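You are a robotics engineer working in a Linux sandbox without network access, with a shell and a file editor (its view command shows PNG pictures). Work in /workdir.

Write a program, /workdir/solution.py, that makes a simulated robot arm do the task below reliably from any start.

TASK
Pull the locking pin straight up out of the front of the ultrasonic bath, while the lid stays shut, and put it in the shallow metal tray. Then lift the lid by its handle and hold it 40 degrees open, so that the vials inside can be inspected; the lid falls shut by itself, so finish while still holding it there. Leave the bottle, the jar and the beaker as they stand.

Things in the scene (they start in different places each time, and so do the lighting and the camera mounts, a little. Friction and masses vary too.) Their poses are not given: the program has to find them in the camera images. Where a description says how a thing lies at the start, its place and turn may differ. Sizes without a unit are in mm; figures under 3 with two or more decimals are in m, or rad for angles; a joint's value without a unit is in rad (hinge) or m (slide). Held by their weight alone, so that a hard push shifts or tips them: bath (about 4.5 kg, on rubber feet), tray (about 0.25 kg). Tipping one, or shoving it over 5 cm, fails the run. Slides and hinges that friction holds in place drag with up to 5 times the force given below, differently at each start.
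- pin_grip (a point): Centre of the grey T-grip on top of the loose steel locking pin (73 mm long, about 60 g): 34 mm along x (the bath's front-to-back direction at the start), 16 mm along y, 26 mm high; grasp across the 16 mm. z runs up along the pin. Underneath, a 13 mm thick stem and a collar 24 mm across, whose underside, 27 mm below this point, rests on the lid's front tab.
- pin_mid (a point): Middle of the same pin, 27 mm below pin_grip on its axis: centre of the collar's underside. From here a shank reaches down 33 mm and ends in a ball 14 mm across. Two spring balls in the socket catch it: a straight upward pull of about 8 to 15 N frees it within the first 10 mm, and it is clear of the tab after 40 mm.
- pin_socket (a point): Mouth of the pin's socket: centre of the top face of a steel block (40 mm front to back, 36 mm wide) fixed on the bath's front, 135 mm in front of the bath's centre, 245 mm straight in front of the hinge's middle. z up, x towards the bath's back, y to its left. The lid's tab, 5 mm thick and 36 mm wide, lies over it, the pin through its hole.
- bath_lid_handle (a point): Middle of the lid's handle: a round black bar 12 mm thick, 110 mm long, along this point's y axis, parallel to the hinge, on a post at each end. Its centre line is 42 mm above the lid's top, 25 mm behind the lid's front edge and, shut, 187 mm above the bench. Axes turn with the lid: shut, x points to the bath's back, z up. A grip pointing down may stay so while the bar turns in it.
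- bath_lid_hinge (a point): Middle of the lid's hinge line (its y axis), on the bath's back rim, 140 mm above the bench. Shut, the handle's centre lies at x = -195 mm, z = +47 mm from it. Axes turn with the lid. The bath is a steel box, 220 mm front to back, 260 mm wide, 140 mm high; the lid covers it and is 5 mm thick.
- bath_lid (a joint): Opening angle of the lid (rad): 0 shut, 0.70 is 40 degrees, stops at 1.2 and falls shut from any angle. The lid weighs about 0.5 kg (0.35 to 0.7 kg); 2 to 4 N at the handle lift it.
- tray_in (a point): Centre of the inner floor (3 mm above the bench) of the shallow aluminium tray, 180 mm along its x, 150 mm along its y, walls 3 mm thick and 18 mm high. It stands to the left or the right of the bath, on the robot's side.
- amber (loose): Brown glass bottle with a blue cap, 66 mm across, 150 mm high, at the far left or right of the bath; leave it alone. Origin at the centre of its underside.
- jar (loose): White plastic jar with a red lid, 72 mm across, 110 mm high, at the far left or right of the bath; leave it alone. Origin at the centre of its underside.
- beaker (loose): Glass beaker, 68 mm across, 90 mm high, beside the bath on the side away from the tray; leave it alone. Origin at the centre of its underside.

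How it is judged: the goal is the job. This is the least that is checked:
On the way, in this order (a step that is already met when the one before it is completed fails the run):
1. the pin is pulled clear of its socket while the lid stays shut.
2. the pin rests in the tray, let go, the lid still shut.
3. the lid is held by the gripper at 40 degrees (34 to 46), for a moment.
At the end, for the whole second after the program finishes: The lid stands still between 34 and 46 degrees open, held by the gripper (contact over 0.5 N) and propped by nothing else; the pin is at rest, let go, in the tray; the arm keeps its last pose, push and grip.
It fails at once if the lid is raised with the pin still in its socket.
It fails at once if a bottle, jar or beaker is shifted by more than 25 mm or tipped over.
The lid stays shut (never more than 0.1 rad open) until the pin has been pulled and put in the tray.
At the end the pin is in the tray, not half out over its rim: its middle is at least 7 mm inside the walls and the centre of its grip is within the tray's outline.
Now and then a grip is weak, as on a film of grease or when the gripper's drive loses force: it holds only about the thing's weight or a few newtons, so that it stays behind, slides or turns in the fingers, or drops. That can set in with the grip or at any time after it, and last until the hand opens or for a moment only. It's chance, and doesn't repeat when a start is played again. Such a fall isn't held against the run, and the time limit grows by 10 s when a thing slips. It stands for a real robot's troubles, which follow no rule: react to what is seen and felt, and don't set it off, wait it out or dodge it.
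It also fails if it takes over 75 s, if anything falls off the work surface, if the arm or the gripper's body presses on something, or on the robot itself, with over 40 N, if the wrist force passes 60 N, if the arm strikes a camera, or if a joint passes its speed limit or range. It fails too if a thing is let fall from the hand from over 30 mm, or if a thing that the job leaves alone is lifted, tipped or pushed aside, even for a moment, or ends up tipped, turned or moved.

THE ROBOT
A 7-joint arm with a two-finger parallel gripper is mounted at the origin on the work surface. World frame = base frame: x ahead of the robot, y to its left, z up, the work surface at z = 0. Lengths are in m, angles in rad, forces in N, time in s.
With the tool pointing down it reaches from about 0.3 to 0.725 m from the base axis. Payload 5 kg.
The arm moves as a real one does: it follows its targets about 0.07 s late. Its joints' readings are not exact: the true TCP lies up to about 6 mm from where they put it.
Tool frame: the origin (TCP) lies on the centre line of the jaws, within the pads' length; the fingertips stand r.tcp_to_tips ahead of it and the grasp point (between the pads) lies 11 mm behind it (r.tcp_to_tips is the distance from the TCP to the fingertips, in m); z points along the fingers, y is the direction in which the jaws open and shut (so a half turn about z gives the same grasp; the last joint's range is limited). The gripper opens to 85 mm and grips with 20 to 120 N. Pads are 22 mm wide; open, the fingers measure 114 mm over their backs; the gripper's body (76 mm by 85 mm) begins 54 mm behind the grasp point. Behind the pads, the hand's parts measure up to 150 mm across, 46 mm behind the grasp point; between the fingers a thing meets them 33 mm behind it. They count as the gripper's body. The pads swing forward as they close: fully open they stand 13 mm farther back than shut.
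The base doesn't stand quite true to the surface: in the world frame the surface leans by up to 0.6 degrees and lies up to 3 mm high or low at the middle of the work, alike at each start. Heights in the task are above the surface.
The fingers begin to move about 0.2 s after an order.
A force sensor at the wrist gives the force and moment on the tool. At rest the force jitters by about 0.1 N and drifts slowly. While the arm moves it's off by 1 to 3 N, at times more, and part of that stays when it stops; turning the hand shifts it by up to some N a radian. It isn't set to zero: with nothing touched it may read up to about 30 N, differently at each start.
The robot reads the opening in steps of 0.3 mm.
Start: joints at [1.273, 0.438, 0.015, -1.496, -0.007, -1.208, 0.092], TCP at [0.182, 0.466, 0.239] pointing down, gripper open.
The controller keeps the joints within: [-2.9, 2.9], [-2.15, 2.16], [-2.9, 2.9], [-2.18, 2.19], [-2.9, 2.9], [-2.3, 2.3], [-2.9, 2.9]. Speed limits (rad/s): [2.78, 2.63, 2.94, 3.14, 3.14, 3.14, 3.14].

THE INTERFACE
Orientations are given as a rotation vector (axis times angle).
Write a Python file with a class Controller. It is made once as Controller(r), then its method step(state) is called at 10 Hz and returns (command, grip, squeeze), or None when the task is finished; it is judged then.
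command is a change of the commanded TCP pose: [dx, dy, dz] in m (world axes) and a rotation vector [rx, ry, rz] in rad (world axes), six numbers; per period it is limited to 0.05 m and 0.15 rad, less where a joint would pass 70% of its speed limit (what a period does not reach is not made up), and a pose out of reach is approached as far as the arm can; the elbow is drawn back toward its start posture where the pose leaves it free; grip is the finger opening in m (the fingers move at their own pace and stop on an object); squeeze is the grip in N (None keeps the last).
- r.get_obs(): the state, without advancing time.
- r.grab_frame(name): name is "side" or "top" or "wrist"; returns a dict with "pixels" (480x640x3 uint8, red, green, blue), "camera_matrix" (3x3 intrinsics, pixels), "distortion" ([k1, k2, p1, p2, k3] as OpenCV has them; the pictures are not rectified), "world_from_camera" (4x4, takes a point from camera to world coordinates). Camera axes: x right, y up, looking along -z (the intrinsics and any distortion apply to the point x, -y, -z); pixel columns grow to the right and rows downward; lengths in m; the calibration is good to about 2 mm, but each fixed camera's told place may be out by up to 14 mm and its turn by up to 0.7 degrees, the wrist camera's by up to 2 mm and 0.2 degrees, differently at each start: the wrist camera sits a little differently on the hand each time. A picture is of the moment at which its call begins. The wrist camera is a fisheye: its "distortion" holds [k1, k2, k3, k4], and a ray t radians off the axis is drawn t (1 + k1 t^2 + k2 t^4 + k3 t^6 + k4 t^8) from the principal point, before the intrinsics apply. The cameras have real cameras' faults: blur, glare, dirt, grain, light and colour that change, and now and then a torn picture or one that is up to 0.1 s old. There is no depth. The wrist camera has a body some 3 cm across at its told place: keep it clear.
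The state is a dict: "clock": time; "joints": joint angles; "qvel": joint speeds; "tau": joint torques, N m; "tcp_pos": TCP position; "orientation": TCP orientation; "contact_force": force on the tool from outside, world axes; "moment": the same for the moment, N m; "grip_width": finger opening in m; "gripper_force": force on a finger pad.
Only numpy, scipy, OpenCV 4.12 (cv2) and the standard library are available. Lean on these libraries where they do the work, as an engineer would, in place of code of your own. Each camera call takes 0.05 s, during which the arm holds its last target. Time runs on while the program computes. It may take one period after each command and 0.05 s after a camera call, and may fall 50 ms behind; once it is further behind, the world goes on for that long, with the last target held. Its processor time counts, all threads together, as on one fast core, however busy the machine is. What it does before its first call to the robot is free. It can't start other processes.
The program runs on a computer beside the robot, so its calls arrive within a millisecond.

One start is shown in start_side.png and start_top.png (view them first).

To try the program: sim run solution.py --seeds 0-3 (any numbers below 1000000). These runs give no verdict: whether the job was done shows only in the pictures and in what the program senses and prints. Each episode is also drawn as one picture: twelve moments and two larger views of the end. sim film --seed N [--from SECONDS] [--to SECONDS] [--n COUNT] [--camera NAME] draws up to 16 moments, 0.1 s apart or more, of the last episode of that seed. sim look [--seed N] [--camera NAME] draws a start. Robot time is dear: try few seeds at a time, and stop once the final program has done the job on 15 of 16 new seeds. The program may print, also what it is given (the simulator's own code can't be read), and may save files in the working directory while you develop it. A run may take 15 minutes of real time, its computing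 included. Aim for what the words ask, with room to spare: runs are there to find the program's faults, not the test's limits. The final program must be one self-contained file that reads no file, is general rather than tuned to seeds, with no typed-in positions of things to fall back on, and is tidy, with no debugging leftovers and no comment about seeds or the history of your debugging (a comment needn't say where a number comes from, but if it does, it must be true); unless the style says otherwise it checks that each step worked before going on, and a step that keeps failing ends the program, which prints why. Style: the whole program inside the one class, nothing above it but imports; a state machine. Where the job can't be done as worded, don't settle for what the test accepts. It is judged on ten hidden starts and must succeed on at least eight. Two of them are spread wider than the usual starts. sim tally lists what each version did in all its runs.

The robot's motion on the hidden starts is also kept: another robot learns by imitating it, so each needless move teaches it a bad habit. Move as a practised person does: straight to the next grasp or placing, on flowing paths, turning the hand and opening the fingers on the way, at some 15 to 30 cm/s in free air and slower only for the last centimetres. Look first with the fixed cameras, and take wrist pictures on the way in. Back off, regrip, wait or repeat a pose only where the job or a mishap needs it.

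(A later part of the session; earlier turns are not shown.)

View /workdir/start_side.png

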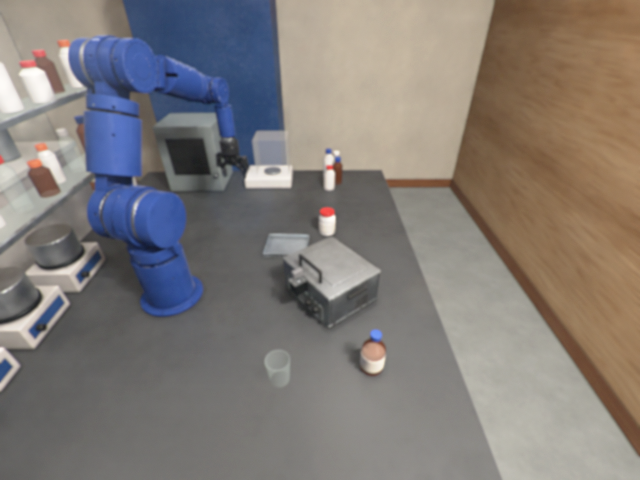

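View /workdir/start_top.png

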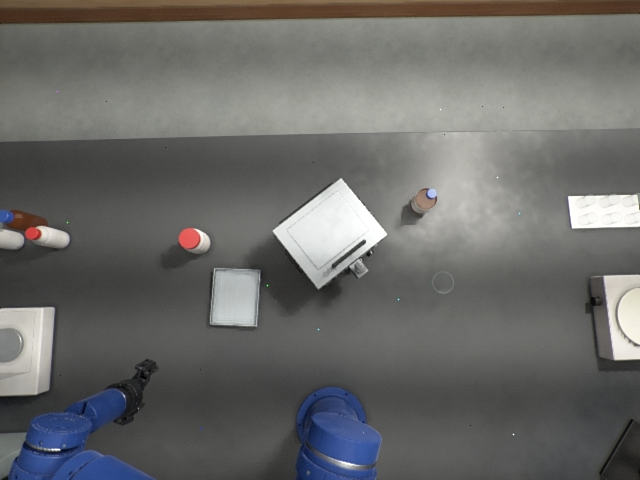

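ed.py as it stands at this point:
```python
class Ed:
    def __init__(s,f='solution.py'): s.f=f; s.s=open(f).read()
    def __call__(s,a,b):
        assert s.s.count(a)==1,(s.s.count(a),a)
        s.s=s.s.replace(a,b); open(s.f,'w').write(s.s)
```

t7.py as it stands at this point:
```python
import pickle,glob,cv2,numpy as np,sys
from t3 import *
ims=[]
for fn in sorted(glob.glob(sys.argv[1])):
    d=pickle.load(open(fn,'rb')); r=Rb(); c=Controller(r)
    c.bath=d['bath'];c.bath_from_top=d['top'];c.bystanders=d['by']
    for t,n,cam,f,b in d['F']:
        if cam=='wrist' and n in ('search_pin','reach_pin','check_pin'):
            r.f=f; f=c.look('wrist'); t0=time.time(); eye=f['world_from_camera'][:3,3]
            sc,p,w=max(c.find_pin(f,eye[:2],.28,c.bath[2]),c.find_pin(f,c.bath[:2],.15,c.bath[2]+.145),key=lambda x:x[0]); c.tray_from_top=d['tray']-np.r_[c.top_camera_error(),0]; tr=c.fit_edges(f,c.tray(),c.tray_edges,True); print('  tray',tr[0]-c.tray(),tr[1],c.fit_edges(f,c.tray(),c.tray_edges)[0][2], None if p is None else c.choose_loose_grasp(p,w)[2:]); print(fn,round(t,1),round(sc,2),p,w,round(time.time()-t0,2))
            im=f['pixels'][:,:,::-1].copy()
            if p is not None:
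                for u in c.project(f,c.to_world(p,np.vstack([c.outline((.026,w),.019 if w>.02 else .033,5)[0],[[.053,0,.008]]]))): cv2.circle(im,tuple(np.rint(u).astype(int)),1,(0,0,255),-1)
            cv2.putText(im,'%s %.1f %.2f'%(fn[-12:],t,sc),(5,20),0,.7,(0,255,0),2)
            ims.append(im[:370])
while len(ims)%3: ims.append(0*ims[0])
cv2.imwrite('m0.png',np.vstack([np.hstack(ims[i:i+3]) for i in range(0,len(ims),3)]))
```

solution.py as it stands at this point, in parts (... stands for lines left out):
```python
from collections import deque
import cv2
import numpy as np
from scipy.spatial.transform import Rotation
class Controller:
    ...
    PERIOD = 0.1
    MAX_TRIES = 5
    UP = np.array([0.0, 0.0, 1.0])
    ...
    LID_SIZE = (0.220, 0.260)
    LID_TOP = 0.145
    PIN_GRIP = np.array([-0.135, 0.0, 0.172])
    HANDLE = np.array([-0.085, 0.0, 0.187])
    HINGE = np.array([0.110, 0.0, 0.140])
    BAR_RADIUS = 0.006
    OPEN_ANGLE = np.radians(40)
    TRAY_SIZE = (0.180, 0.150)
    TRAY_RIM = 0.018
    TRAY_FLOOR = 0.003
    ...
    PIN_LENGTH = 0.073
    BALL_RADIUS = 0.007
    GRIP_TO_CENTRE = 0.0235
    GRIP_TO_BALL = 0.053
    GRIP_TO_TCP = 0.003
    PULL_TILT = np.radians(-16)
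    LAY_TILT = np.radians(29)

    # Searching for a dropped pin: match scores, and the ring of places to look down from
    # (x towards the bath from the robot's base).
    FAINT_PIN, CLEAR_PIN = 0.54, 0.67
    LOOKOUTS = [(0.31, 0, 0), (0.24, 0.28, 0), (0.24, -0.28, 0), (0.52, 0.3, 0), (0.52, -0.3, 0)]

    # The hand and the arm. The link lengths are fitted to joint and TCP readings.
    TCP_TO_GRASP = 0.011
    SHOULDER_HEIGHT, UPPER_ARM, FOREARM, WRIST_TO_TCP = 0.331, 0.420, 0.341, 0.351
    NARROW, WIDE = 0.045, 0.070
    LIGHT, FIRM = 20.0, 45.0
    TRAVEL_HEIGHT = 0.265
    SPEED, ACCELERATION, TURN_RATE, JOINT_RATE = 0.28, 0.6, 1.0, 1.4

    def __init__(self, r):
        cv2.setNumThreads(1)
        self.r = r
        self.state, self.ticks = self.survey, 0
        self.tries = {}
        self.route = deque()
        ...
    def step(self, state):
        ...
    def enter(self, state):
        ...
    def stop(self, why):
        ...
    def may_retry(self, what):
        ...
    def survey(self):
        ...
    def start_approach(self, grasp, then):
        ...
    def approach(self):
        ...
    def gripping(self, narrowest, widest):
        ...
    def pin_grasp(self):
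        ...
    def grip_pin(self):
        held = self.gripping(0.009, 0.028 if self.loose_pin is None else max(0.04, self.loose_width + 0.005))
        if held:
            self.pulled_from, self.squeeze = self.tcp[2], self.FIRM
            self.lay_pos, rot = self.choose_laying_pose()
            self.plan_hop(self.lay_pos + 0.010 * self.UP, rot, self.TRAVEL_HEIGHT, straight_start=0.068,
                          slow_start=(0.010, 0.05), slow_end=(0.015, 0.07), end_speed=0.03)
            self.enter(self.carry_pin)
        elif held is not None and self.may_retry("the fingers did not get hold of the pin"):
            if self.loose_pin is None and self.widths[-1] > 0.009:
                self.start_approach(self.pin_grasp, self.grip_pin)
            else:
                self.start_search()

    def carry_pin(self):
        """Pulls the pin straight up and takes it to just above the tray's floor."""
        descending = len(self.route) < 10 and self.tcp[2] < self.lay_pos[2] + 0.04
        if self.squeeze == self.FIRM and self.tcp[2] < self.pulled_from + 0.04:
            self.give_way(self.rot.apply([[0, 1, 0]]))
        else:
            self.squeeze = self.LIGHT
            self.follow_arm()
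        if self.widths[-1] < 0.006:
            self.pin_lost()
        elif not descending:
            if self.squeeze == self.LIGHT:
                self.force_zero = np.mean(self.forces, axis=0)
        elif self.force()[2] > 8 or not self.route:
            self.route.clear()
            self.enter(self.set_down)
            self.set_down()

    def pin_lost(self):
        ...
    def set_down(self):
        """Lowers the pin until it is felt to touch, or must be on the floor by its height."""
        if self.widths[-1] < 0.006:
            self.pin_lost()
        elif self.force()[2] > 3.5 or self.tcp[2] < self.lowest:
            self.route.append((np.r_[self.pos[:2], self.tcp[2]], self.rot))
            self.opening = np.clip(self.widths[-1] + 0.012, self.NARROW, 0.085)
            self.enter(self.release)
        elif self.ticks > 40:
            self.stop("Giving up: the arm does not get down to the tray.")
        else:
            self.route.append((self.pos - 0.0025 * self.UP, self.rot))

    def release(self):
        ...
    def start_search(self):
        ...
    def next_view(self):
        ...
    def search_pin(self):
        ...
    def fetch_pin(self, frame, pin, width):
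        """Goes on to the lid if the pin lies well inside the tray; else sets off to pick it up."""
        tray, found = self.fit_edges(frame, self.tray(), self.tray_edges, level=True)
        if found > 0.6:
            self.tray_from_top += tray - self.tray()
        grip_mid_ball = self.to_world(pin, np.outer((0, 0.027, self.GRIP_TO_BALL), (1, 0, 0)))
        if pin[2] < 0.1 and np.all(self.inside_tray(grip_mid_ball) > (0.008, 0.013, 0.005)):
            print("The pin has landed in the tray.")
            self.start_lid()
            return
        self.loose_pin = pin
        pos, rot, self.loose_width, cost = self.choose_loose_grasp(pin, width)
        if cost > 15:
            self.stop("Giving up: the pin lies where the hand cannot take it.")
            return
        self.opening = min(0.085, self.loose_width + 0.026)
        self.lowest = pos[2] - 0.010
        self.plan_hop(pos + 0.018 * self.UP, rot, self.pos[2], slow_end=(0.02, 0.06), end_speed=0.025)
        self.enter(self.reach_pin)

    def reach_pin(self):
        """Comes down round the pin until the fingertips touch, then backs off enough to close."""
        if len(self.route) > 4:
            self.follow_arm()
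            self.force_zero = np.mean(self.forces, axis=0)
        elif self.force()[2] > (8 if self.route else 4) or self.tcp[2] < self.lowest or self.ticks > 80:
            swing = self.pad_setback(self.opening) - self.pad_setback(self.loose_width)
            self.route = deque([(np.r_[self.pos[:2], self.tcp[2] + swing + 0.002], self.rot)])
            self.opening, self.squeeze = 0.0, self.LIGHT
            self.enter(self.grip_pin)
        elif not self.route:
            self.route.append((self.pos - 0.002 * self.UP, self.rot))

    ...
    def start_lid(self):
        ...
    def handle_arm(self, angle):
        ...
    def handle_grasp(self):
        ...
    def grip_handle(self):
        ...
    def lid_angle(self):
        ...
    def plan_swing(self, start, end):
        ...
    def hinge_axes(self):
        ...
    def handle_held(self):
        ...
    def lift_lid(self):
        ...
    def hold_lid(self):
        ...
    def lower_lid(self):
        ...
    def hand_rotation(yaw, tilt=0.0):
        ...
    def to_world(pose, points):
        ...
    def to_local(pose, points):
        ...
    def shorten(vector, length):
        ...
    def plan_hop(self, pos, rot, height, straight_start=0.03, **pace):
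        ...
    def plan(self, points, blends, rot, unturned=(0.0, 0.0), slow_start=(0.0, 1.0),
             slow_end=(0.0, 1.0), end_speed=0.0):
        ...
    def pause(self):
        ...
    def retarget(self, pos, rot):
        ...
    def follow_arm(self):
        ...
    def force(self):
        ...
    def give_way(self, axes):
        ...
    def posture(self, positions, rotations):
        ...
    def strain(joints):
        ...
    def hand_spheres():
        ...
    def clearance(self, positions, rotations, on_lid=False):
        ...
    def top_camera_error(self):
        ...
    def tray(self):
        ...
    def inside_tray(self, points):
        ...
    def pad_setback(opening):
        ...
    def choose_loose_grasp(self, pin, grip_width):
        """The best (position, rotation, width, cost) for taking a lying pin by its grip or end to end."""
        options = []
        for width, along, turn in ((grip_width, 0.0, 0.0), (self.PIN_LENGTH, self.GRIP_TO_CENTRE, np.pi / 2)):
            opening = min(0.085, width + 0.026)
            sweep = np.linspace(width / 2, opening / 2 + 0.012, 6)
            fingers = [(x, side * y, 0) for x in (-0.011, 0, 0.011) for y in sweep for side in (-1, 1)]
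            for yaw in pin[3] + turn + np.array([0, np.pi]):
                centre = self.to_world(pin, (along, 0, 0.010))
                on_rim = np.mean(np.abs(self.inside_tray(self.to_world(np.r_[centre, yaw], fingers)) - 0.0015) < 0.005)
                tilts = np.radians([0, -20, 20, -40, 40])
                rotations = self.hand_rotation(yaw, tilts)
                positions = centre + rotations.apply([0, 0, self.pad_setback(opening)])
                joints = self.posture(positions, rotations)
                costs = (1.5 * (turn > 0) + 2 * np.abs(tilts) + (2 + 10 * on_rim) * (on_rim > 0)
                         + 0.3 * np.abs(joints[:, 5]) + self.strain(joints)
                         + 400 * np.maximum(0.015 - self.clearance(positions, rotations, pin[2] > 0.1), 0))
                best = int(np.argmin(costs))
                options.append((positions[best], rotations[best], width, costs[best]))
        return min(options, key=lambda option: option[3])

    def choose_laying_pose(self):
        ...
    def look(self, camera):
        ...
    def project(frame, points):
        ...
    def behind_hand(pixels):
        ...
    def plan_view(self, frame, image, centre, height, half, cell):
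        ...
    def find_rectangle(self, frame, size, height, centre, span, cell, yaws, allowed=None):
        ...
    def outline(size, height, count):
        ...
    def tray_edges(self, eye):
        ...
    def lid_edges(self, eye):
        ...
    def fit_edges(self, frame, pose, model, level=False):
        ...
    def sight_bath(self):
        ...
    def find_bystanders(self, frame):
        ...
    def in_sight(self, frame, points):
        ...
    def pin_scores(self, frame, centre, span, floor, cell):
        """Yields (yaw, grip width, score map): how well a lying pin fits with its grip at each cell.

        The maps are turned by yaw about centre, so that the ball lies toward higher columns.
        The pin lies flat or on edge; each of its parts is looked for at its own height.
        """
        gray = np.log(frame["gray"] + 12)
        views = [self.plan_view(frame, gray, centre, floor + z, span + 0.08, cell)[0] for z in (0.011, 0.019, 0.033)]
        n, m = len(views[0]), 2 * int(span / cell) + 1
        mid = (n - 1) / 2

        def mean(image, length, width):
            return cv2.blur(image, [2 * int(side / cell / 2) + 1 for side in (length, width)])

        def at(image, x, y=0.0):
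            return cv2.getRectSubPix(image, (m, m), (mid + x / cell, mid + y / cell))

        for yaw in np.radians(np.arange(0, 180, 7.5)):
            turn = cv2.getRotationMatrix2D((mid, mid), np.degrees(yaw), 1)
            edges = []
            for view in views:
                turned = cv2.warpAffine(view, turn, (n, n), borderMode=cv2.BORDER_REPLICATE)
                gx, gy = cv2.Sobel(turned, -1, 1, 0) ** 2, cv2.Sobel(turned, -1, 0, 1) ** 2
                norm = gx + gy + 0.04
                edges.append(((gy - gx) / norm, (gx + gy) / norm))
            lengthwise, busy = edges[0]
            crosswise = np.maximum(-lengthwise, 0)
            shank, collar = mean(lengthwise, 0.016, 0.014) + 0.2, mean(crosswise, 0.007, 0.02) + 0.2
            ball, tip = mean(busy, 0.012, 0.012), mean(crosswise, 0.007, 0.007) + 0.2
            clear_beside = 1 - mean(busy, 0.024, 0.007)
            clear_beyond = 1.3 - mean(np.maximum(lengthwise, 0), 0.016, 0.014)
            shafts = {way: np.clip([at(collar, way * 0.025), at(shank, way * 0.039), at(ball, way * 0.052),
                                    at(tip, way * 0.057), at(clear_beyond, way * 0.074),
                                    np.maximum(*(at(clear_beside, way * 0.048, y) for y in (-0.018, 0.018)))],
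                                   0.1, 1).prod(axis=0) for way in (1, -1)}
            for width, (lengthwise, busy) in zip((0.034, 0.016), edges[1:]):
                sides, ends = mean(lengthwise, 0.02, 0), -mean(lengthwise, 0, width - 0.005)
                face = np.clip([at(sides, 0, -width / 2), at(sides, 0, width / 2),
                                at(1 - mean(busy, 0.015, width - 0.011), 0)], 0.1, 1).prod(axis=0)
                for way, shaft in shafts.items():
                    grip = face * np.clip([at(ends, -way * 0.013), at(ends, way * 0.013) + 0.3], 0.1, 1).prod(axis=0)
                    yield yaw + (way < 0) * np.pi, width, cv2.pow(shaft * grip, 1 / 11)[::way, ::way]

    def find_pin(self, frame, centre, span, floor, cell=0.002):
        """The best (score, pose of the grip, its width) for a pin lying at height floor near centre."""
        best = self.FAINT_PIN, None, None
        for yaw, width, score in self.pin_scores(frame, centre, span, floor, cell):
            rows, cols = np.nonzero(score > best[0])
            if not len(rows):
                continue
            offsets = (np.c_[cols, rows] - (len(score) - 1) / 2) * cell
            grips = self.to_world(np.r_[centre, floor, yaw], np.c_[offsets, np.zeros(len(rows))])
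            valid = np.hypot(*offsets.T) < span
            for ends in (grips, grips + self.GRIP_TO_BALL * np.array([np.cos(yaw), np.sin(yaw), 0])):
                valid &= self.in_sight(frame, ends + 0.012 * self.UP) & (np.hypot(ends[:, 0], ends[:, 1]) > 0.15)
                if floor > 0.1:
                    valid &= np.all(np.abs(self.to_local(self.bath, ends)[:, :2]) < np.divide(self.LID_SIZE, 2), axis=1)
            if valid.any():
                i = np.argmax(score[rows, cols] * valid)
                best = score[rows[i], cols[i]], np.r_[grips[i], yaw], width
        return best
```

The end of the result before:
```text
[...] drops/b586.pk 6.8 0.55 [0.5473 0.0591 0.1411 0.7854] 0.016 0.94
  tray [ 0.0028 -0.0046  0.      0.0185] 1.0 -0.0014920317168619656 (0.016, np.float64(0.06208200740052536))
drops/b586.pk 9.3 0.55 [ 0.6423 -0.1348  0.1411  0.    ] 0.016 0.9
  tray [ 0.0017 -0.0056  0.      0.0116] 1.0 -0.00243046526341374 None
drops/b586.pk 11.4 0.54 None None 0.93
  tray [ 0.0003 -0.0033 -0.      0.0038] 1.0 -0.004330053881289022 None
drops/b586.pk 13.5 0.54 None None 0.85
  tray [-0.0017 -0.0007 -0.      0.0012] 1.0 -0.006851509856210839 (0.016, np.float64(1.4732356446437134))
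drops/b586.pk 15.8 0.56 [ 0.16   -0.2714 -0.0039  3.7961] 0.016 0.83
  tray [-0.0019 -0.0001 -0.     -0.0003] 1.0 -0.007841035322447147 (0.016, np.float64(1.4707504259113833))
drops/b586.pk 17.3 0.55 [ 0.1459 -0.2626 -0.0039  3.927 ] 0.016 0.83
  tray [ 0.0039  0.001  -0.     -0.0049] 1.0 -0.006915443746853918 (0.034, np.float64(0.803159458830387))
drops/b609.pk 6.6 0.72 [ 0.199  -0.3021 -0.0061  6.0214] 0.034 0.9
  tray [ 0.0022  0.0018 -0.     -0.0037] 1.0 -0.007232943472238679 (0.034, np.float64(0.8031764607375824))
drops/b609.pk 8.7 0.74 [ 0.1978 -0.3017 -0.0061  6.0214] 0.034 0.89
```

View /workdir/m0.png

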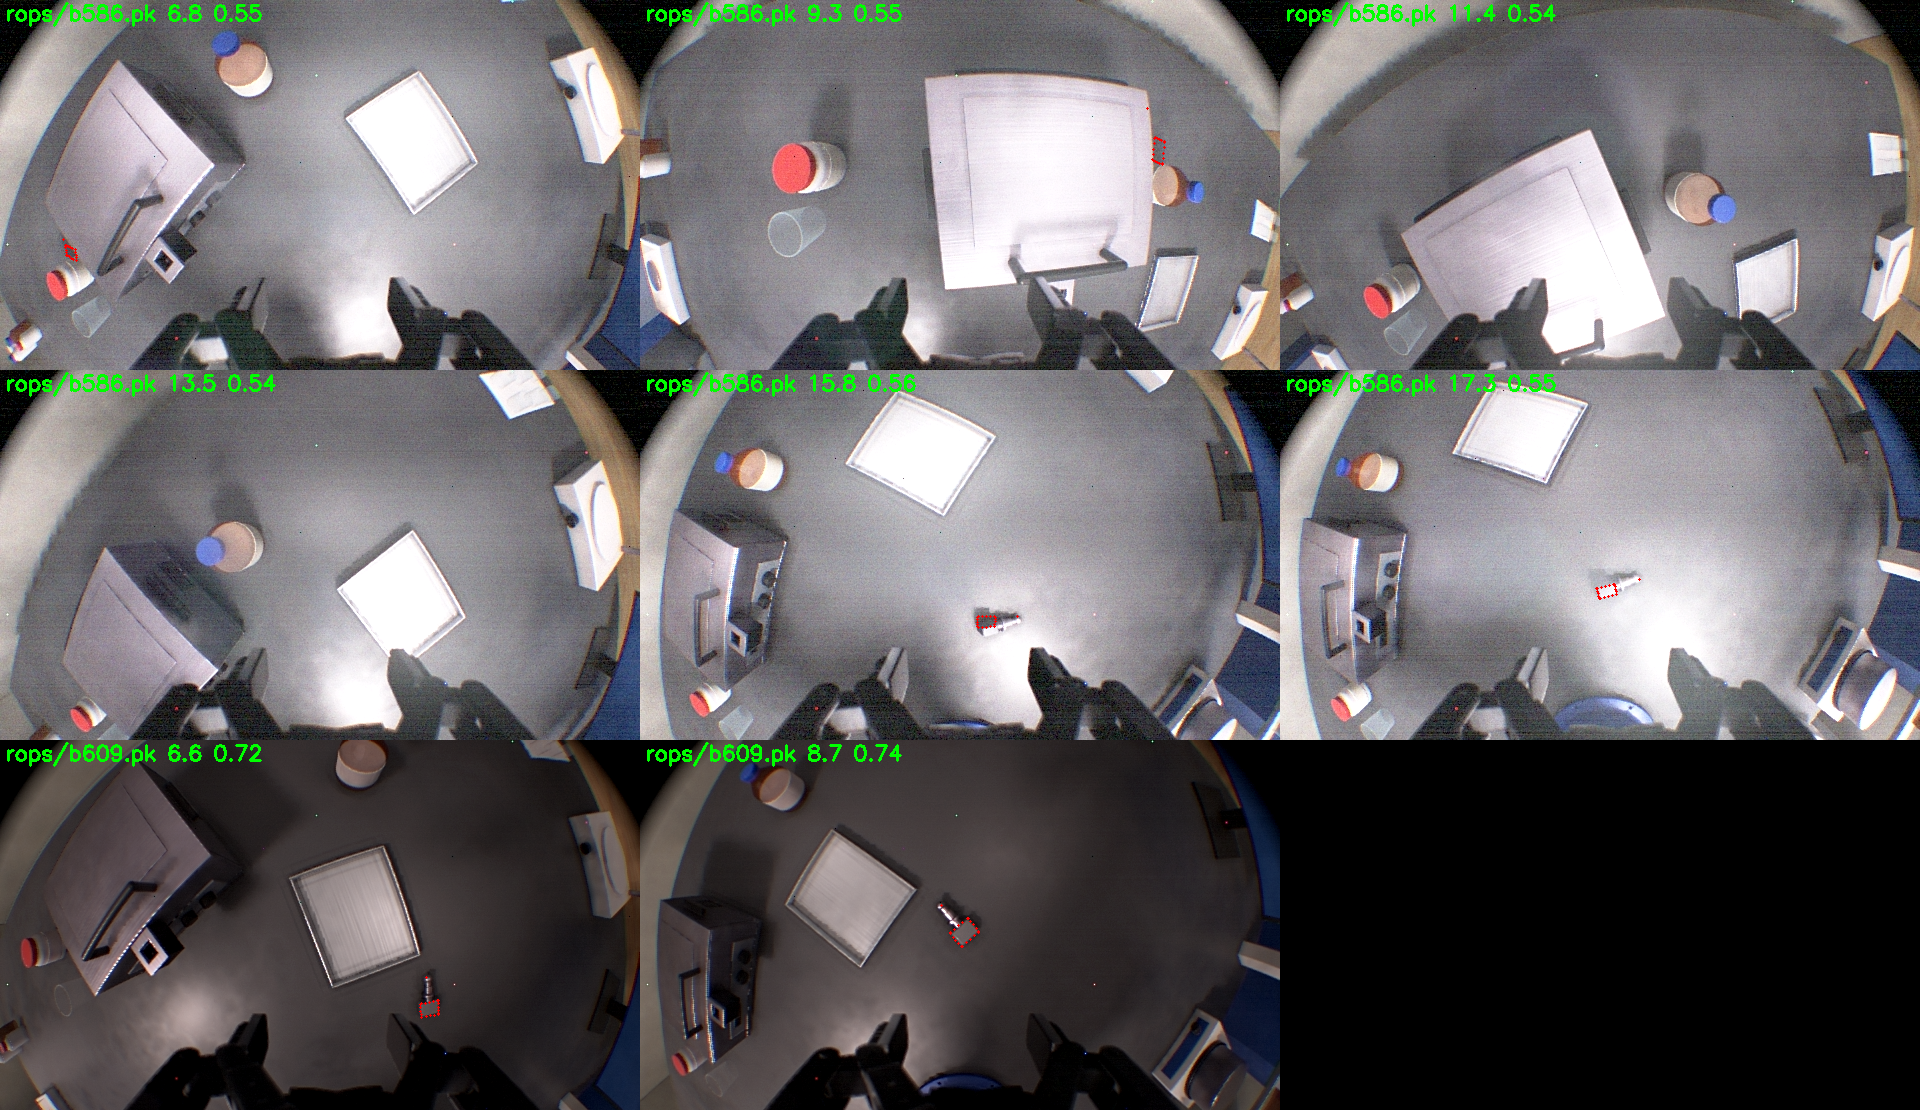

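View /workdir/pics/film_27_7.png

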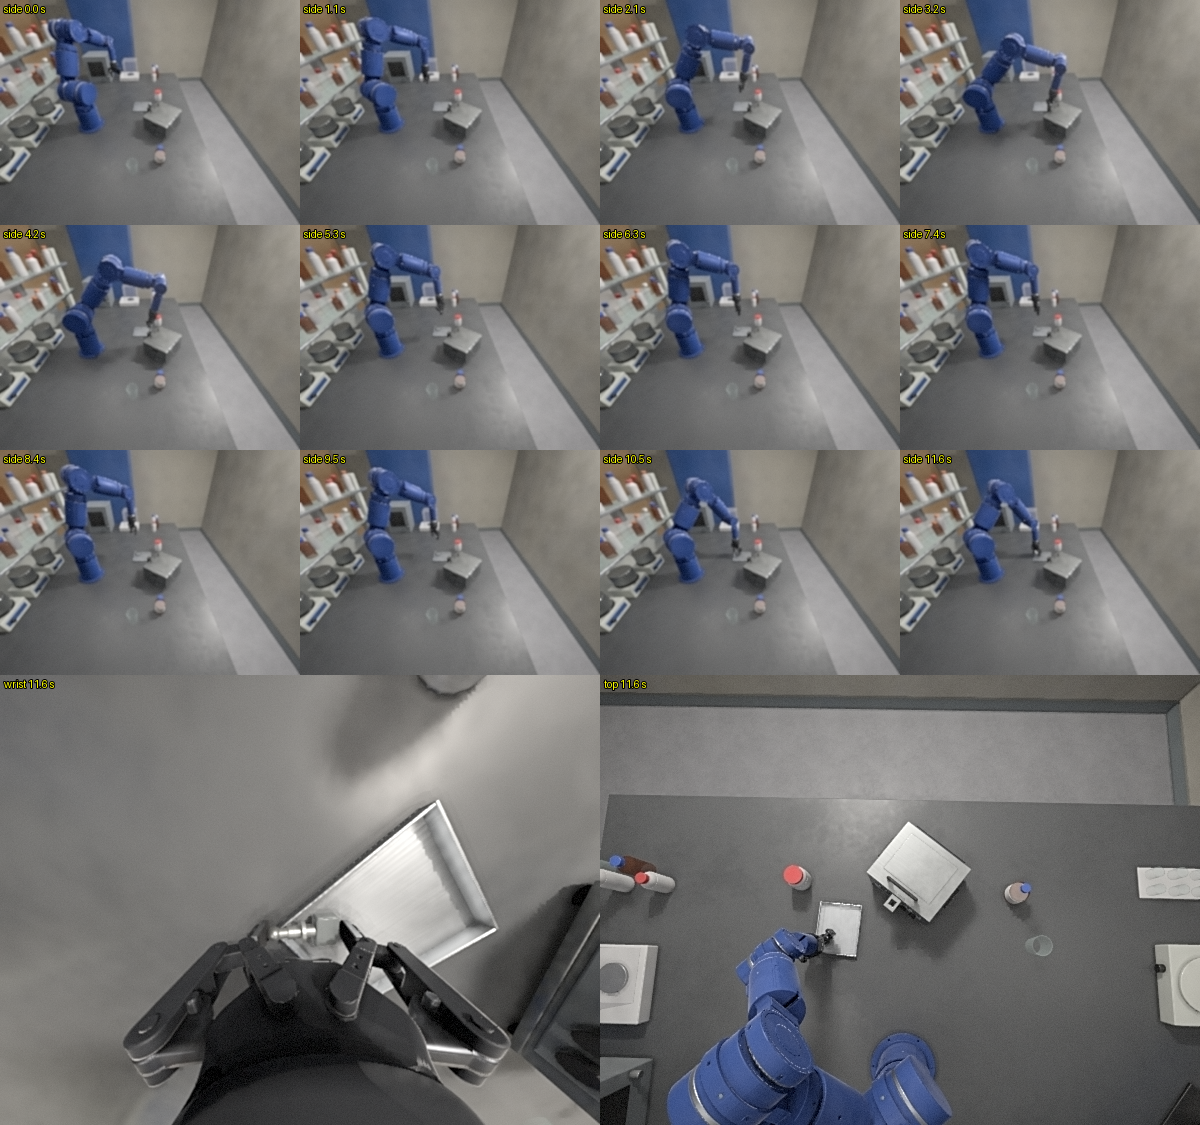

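```bash
cd /workdir; python3 - <<'E'
from ed import Ed
rep=Ed()
rep('''        self.lowest = pos[2] - 0.010
        self.plan_hop(pos + 0.018 * self.UP, rot, self.pos[2], slow_end=(0.02, 0.06), end_speed=0.025)
''','''        self.lowest = pos[2] + (-0.008 if self.loose_width == self.PIN_LENGTH else 0.007)
        self.plan_hop(pos + 0.024 * self.UP, rot, self.pos[2], slow_end=(0.02, 0.05), end_speed=self.CREEP)
''')
rep('''        """Comes down round the pin until the fingertips touch, then backs off enough to close."""
        if len(self.route) > 4:
            self.follow_arm()
            self.force_zero = np.mean(self.forces, axis=0)
        elif self.force()[2] > (8 if self.route else 4) or self.tcp[2] < self.lowest or self.ticks > 80:
            swing = self.pad_setback(self.opening) - self.pad_setback(self.loose_width)
            self.route = deque([(np.r_[self.pos[:2], self.tcp[2] + swing + 0.002], self.rot)])
            self.opening, self.squeeze = 0.0, self.LIGHT
            self.enter(self.grip_pin)
        elif not self.route:
            self.route.append((self.pos - 0.002 * self.UP, self.rot))
''','''        """Creeps down round the pin; if the fingertips touch, backs off enough for them to close."""
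        if len(self.route) > 5:
            self.follow_arm()
            self.force_zero = np.mean(self.forces, axis=0)
            return
        touched = self.force()[2] > (8 if self.route else 4)
        if touched or self.tcp[2] < self.lowest or self.ticks > 90:
            swing = self.pad_setback(self.opening) - self.pad_setback(self.loose_width)
            self.route = deque([(np.r_[self.pos[:2], self.tcp[2] + touched * (swing + 0.003)], self.rot)])
            self.opening, self.squeeze = 0.0, self.LIGHT
            self.enter(self.grip_pin)
        elif not self.route:
            self.route.append((self.pos - self.CREEP * self.PERIOD * self.UP, self.rot))
''')
rep("SPEED, ACCELERATION, TURN_RATE, JOINT_RATE = 0.28, 0.6, 1.0, 1.4","SPEED, ACCELERATION, TURN_RATE, JOINT_RATE = 0.28, 0.6, 1.0, 1.4\n    TOUCH_SPEED, CREEP = 0.024, 0.009")
rep("LIGHT, FIRM = 20.0, 45.0","LIGHT, FIRM = 20.0, 35.0")
rep('''            self.pulled_from, self.squeeze = self.tcp[2], self.FIRM
''','''            self.pulled_from, self.lifted = self.tcp[2], False
            # A slanted pin pivots on touching down; a lying one meets the floor stiffly.
            self.squeeze, self.touch_speed = ((self.FIRM, self.TOUCH_SPEED) if self.loose_pin is None
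                                              else (self.LIGHT, self.CREEP))
''')
rep("slow_end=(0.015, 0.07), end_speed=0.03)","slow_end=(0.015, 0.07), end_speed=self.touch_speed)")
rep('''        descending = len(self.route) < 10 and self.tcp[2] < self.lay_pos[2] + 0.04
        if self.squeeze == self.FIRM and self.tcp[2] < self.pulled_from + 0.04:
            self.give_way(self.rot.apply([[0, 1, 0]]))
        else:
            self.squeeze = self.LIGHT
            self.follow_arm()
        if self.widths[-1] < 0.006:
            self.pin_lost()
        elif not descending:
            if self.squeeze == self.LIGHT:
                self.force_zero = np.mean(self.forces, axis=0)
''','''        self.lifted = self.lifted or self.tcp[2] > self.pulled_from + 0.04 or self.ticks > 15
        if self.widths[-1] < 0.006:
            self.pin_lost()
        elif not self.lifted:
            self.give_way(self.rot.apply([[0, 1, 0]]))
        elif len(self.route) > 6:
            self.follow_arm()
            self.force_zero = np.mean(self.forces, axis=0)
''')
rep("self.route.append((self.pos - 0.0025 * self.UP, self.rot))","self.route.append((self.pos - self.touch_speed * self.PERIOD * self.UP, self.rot))")
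rep("centre = self.to_world(pin, (along, 0, 0.010))","centre = self.to_world(pin, (along, 0, self.r.tcp_to_tips))")
rep("positions = centre + rotations.apply([0, 0, self.pad_setback(opening)])","positions = centre + rotations.apply([0, 0, self.pad_setback(width)]) + np.outer(0.007 * np.abs(tilts), self.UP)")
rep('''        """The best (position, rotation, width, cost) for taking a lying pin by its grip or end to end."""''','''        """The best way to take a lying pin, by its grip or end to end.

        Returns the hand's pose with the closed fingertips on the floor, the width and a cost.
        """''')
rep("norm = gx + gy + 0.04","norm = gx + gy + quiet")
rep('''        mid = (n - 1) / 2

        def mean''','''        mid = (n - 1) / 2
        quiet = 0.025 + 5 * np.median(cv2.Sobel(views[0], -1, 1, 0) ** 2 + cv2.Sobel(views[0], -1, 0, 1) ** 2)

        def mean''')
rep("< np.divide(self.LID_SIZE, 2), axis=1)","< np.divide(self.LID_SIZE, 2) - 0.01, axis=1)")
Ed('t3.py')("class Rb:\n","class Rb:\n    tcp_to_tips=.008\n")
E
python3 t7.py 'drops/*' | grep -v tray; sim film --seed 7 --from 9.2 --to 11.5 --n 4 --camera wrist
```

```text
drops/b586.pk 6.8 0.54 None None 0.94
drops/b586.pk 9.3 0.54 None None 0.89
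drops/b586.pk 11.4 0.54 None None 0.87
drops/b586.pk 13.5 0.54 None None 0.88
drops/b586.pk 15.8 0.56 [ 0.16   -0.2714 -0.0039  3.7961] 0.016 0.86
drops/b586.pk 17.3 0.54 [ 0.1459 -0.2626 -0.0039  3.927 ] 0.016 0.91
drops/b609.pk 6.6 0.73 [ 0.199  -0.3021 -0.0061  6.0214] 0.034 0.94
drops/b609.pk 8.7 0.74 [ 0.1978 -0.3017 -0.0061  6.0214] 0.034 0.9
drops/run_555_-42.pk 9.7 0.77 [ 0.3616 -0.4532 -0.0044  1.4399] 0.034 0.94
drops/run_609_26.pk 6.5 0.54 None None 0.97
drops/run_613_31.pk 7.0 0.71 [ 0.4753 -0.2885 -0.0007  6.1523] 0.034 0.9
drops/run_618_105.pk 7.0 0.75 [ 0.4241  0.5028 -0.0061  3.6652] 0.016 1.01
drops/run_622_57.pk 7.0 0.54 None None 0.9
drops/run_627_-106.pk 6.4 0.54 None None 0.95
picture: /workdir/pics/part_0_7.png
```

```bash
cd /workdir; sed 's/c=Controller(r)/c=Controller(r); c.FAINT_PIN=.42/' t7.py > t7b.py; python3 t7b.py 'drops/*' | grep -v tray
```

View /workdir/pics/part_0_7.png

```text
drops/b586.pk 6.8 0.53 [0.5034 0.052  0.1411 4.4506] 0.016 1.43
drops/b586.pk 9.3 0.53 [ 0.5265 -0.1459  0.1411  1.7017] 0.034 1.39
drops/b586.pk 11.4 0.5 [ 0.5024 -0.3438 -0.0039  4.7124] 0.016 1.35
drops/b586.pk 13.5 0.48 [ 0.3131 -0.4548 -0.0039  4.8433] 0.016 1.45
drops/b586.pk 15.8 0.56 [ 0.16   -0.2714 -0.0039  3.7961] 0.016 1.31
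drops/b586.pk 17.3 0.54 [ 0.1459 -0.2626 -0.0039  3.927 ] 0.016 1.36
drops/b609.pk 6.6 0.73 [ 0.199  -0.3021 -0.0061  6.0214] 0.034 1.57
drops/b609.pk 8.7 0.74 [ 0.1978 -0.3017 -0.0061  6.0214] 0.034 1.15
drops/run_555_-42.pk 9.7 0.77 [ 0.3616 -0.4532 -0.0044  1.4399] 0.034 1.3
drops/run_609_26.pk 6.5 0.53 [ 0.4938 -0.0519 -0.0033  4.4506] 0.016 1.23
drops/run_613_31.pk 7.0 0.71 [ 0.4753 -0.2885 -0.0007  6.1523] 0.034 0.95
drops/run_618_105.pk 7.0 0.75 [ 0.4241  0.5028 -0.0061  3.6652] 0.016 1.52
drops/run_622_57.pk 7.0 0.51 [0.5622 0.0192 0.142  2.3562] 0.016 2.04
drops/run_627_-106.pk 6.4 0.51 [0.555  0.0064 0.1427 4.5815] 0.034 2.08
```

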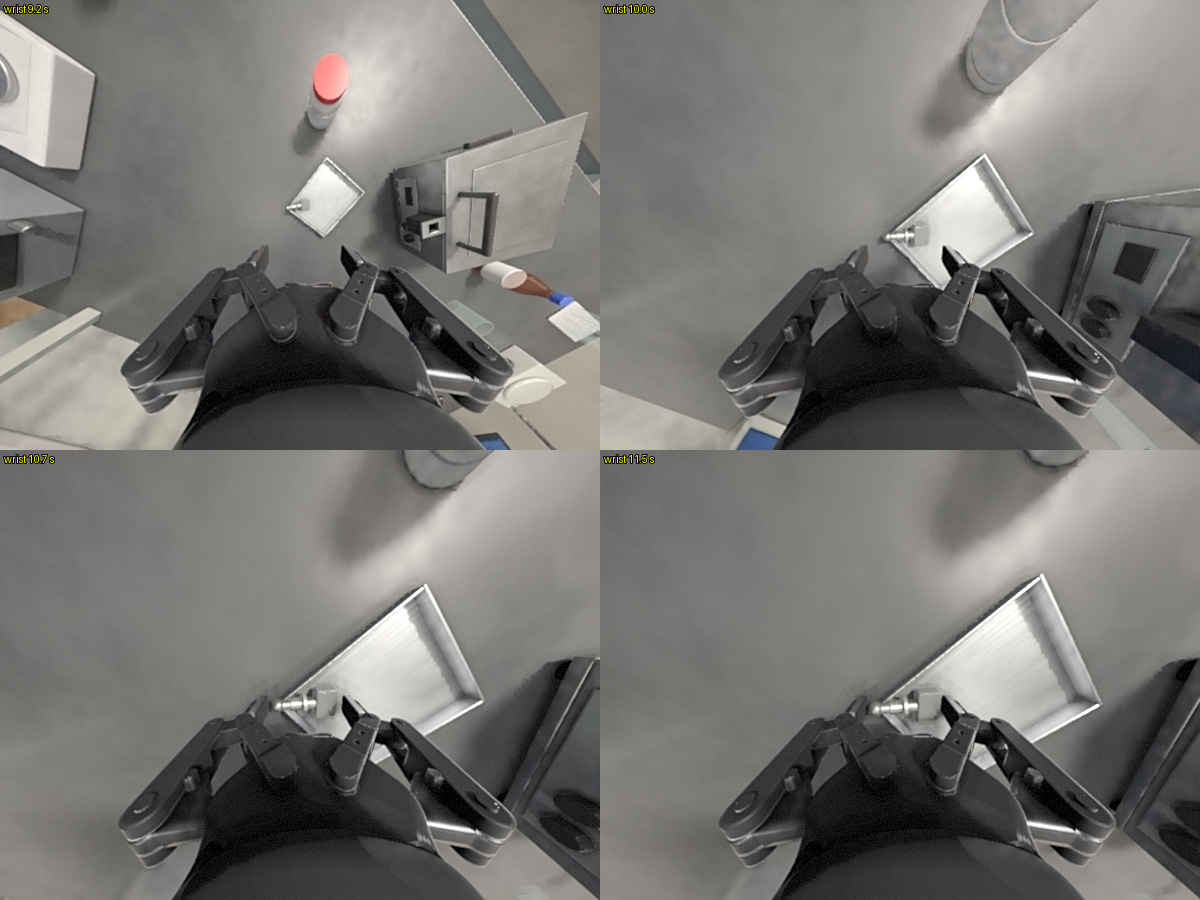

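```bash
cd /workdir; python3 - <<'E'
from ed import Ed
rep=Ed()
rep("FAINT_PIN, CLEAR_PIN = 0.54, 0.67","FAINT_PIN, CLEAR_PIN = 0.52, 0.66")
rep('''            if valid.any():
                i = np.argmax(score[rows, cols] * valid)
                best = score[rows[i], cols[i]], np.r_[grips[i], yaw], width
''','''            among_fittings = np.abs(self.to_local(self.bath, grips)[:, :2]).max(axis=1) < 0.16
            values = score[rows, cols] * valid * np.where(among_fittings, 0.9, 1.0)
            if values.max() > best[0]:
                best = values.max(), np.r_[grips[values.argmax()], yaw], width
''')
E
rm data/run_*; cat solution.py devtail.py hook_drop.py > dev.py; sim run dev.py --seeds 3,4,7,8,9
```

```text
seed 3: ran (31.57 s, 2.57 s of it while the program computed)
  peaks (forces smoothed over 0.04 s; joint_speed as a share of its limit): {'wrist_N': 22.51, 'joint_speed': 0.36}
  printed:
    5.8 s: the pin slipped from the fingers.
    Done: the pin is in the tray and the lid is held 40 degrees open.
    tag 555_-42 bath [ 0.5518 -0.0384 -0.0055 -0.2457] tray [ 0.486 -0.399 -0.005  0.027] [0.95 0.99 0.99 1.  ] [0.   0.   0.   0.14]
seed 4: ran (27.26 s, 1.11 s of it while the program computed)
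  peaks (forces smoothed over 0.04 s; joint_speed as a share of its limit): {'wrist_N': 46.95, 'joint_speed': 0.39}
  printed:
    5.5 s: the pin slipped from the fingers.
    Done: the pin is in the tray and the lid is held 40 degrees open.
    tag 618_105 bath [ 0.6258  0.0982 -0.0041 -0.0935] tray [ 0.465  0.393 -0.004  0.006] [0.95 0.99 0.99 1.  ] [0.  0.  0.  0.1]
seed 7: ran (16.11 s, 0.71 s of it while the program computed)
  peaks (forces smoothed over 0.04 s; joint_speed as a share of its limit): {'wrist_N': 26.31, 'joint_speed': 0.43}
  printed:
    5.0 s: the pin slipped from the fingers.
    The pin has landed in the tray.
    Done: the pin is in the tray and the lid is held 39 degrees open.
    tag 641_-38 bath [ 0.6399 -0.0429 -0.0048 -0.6502] tray [ 0.456  0.232 -0.005 -0.067] [0.95 0.98 0.98 1.  ] [-45.     0.     0.     0.11]
seed 8: ran (27.66 s, 1.16 s of it while the program computed)
  peaks (forces smoothed over 0.04 s; joint_speed as a share of its limit): {'wrist_N': 26.39, 'joint_speed': 0.41}
  printed:
    5.7 s: the pin slipped from the fingers.
    Done: the pin is in the tray and the lid is held 40 degrees open.
    tag 578_23 bath [ 0.5762  0.0259 -0.0047  0.3244] tray [ 0.401 -0.343 -0.005 -0.081] [0.97 0.98 0.99 1.  ] [0.   0.   0.   0.11]
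seed 9: ran (24.57 s, 0.88 s of it while the program computed)
  peaks (forces smoothed over 0.04 s; joint_speed as a share of its limit): {'wrist_N': 48.94, 'joint_speed': 0.34}
  printed:
    5.6 s: the pin slipped from the fingers.
    Done: the pin is in the tray and the lid is held 40 degrees open.
    tag 656_13 bath [ 0.6422  0.0012 -0.0053  0.1838] tray [ 0.486 -0.388 -0.005 -0.12 ] [0.96 0.99 1.   1.  ] [0.   0.   0.   0.07]
seed 3 drawn, picture: /workdir/pics/film_32_3.png
seed 4 drawn, picture: /workdir/pics/film_32_4.png
seed 7 drawn, picture: /workdir/pics/film_32_7.png
seed 8 drawn, picture: /workdir/pics/film_32_8.png
seed 9 drawn, picture: /workdir/pics/film_32_9.png
5 run
```

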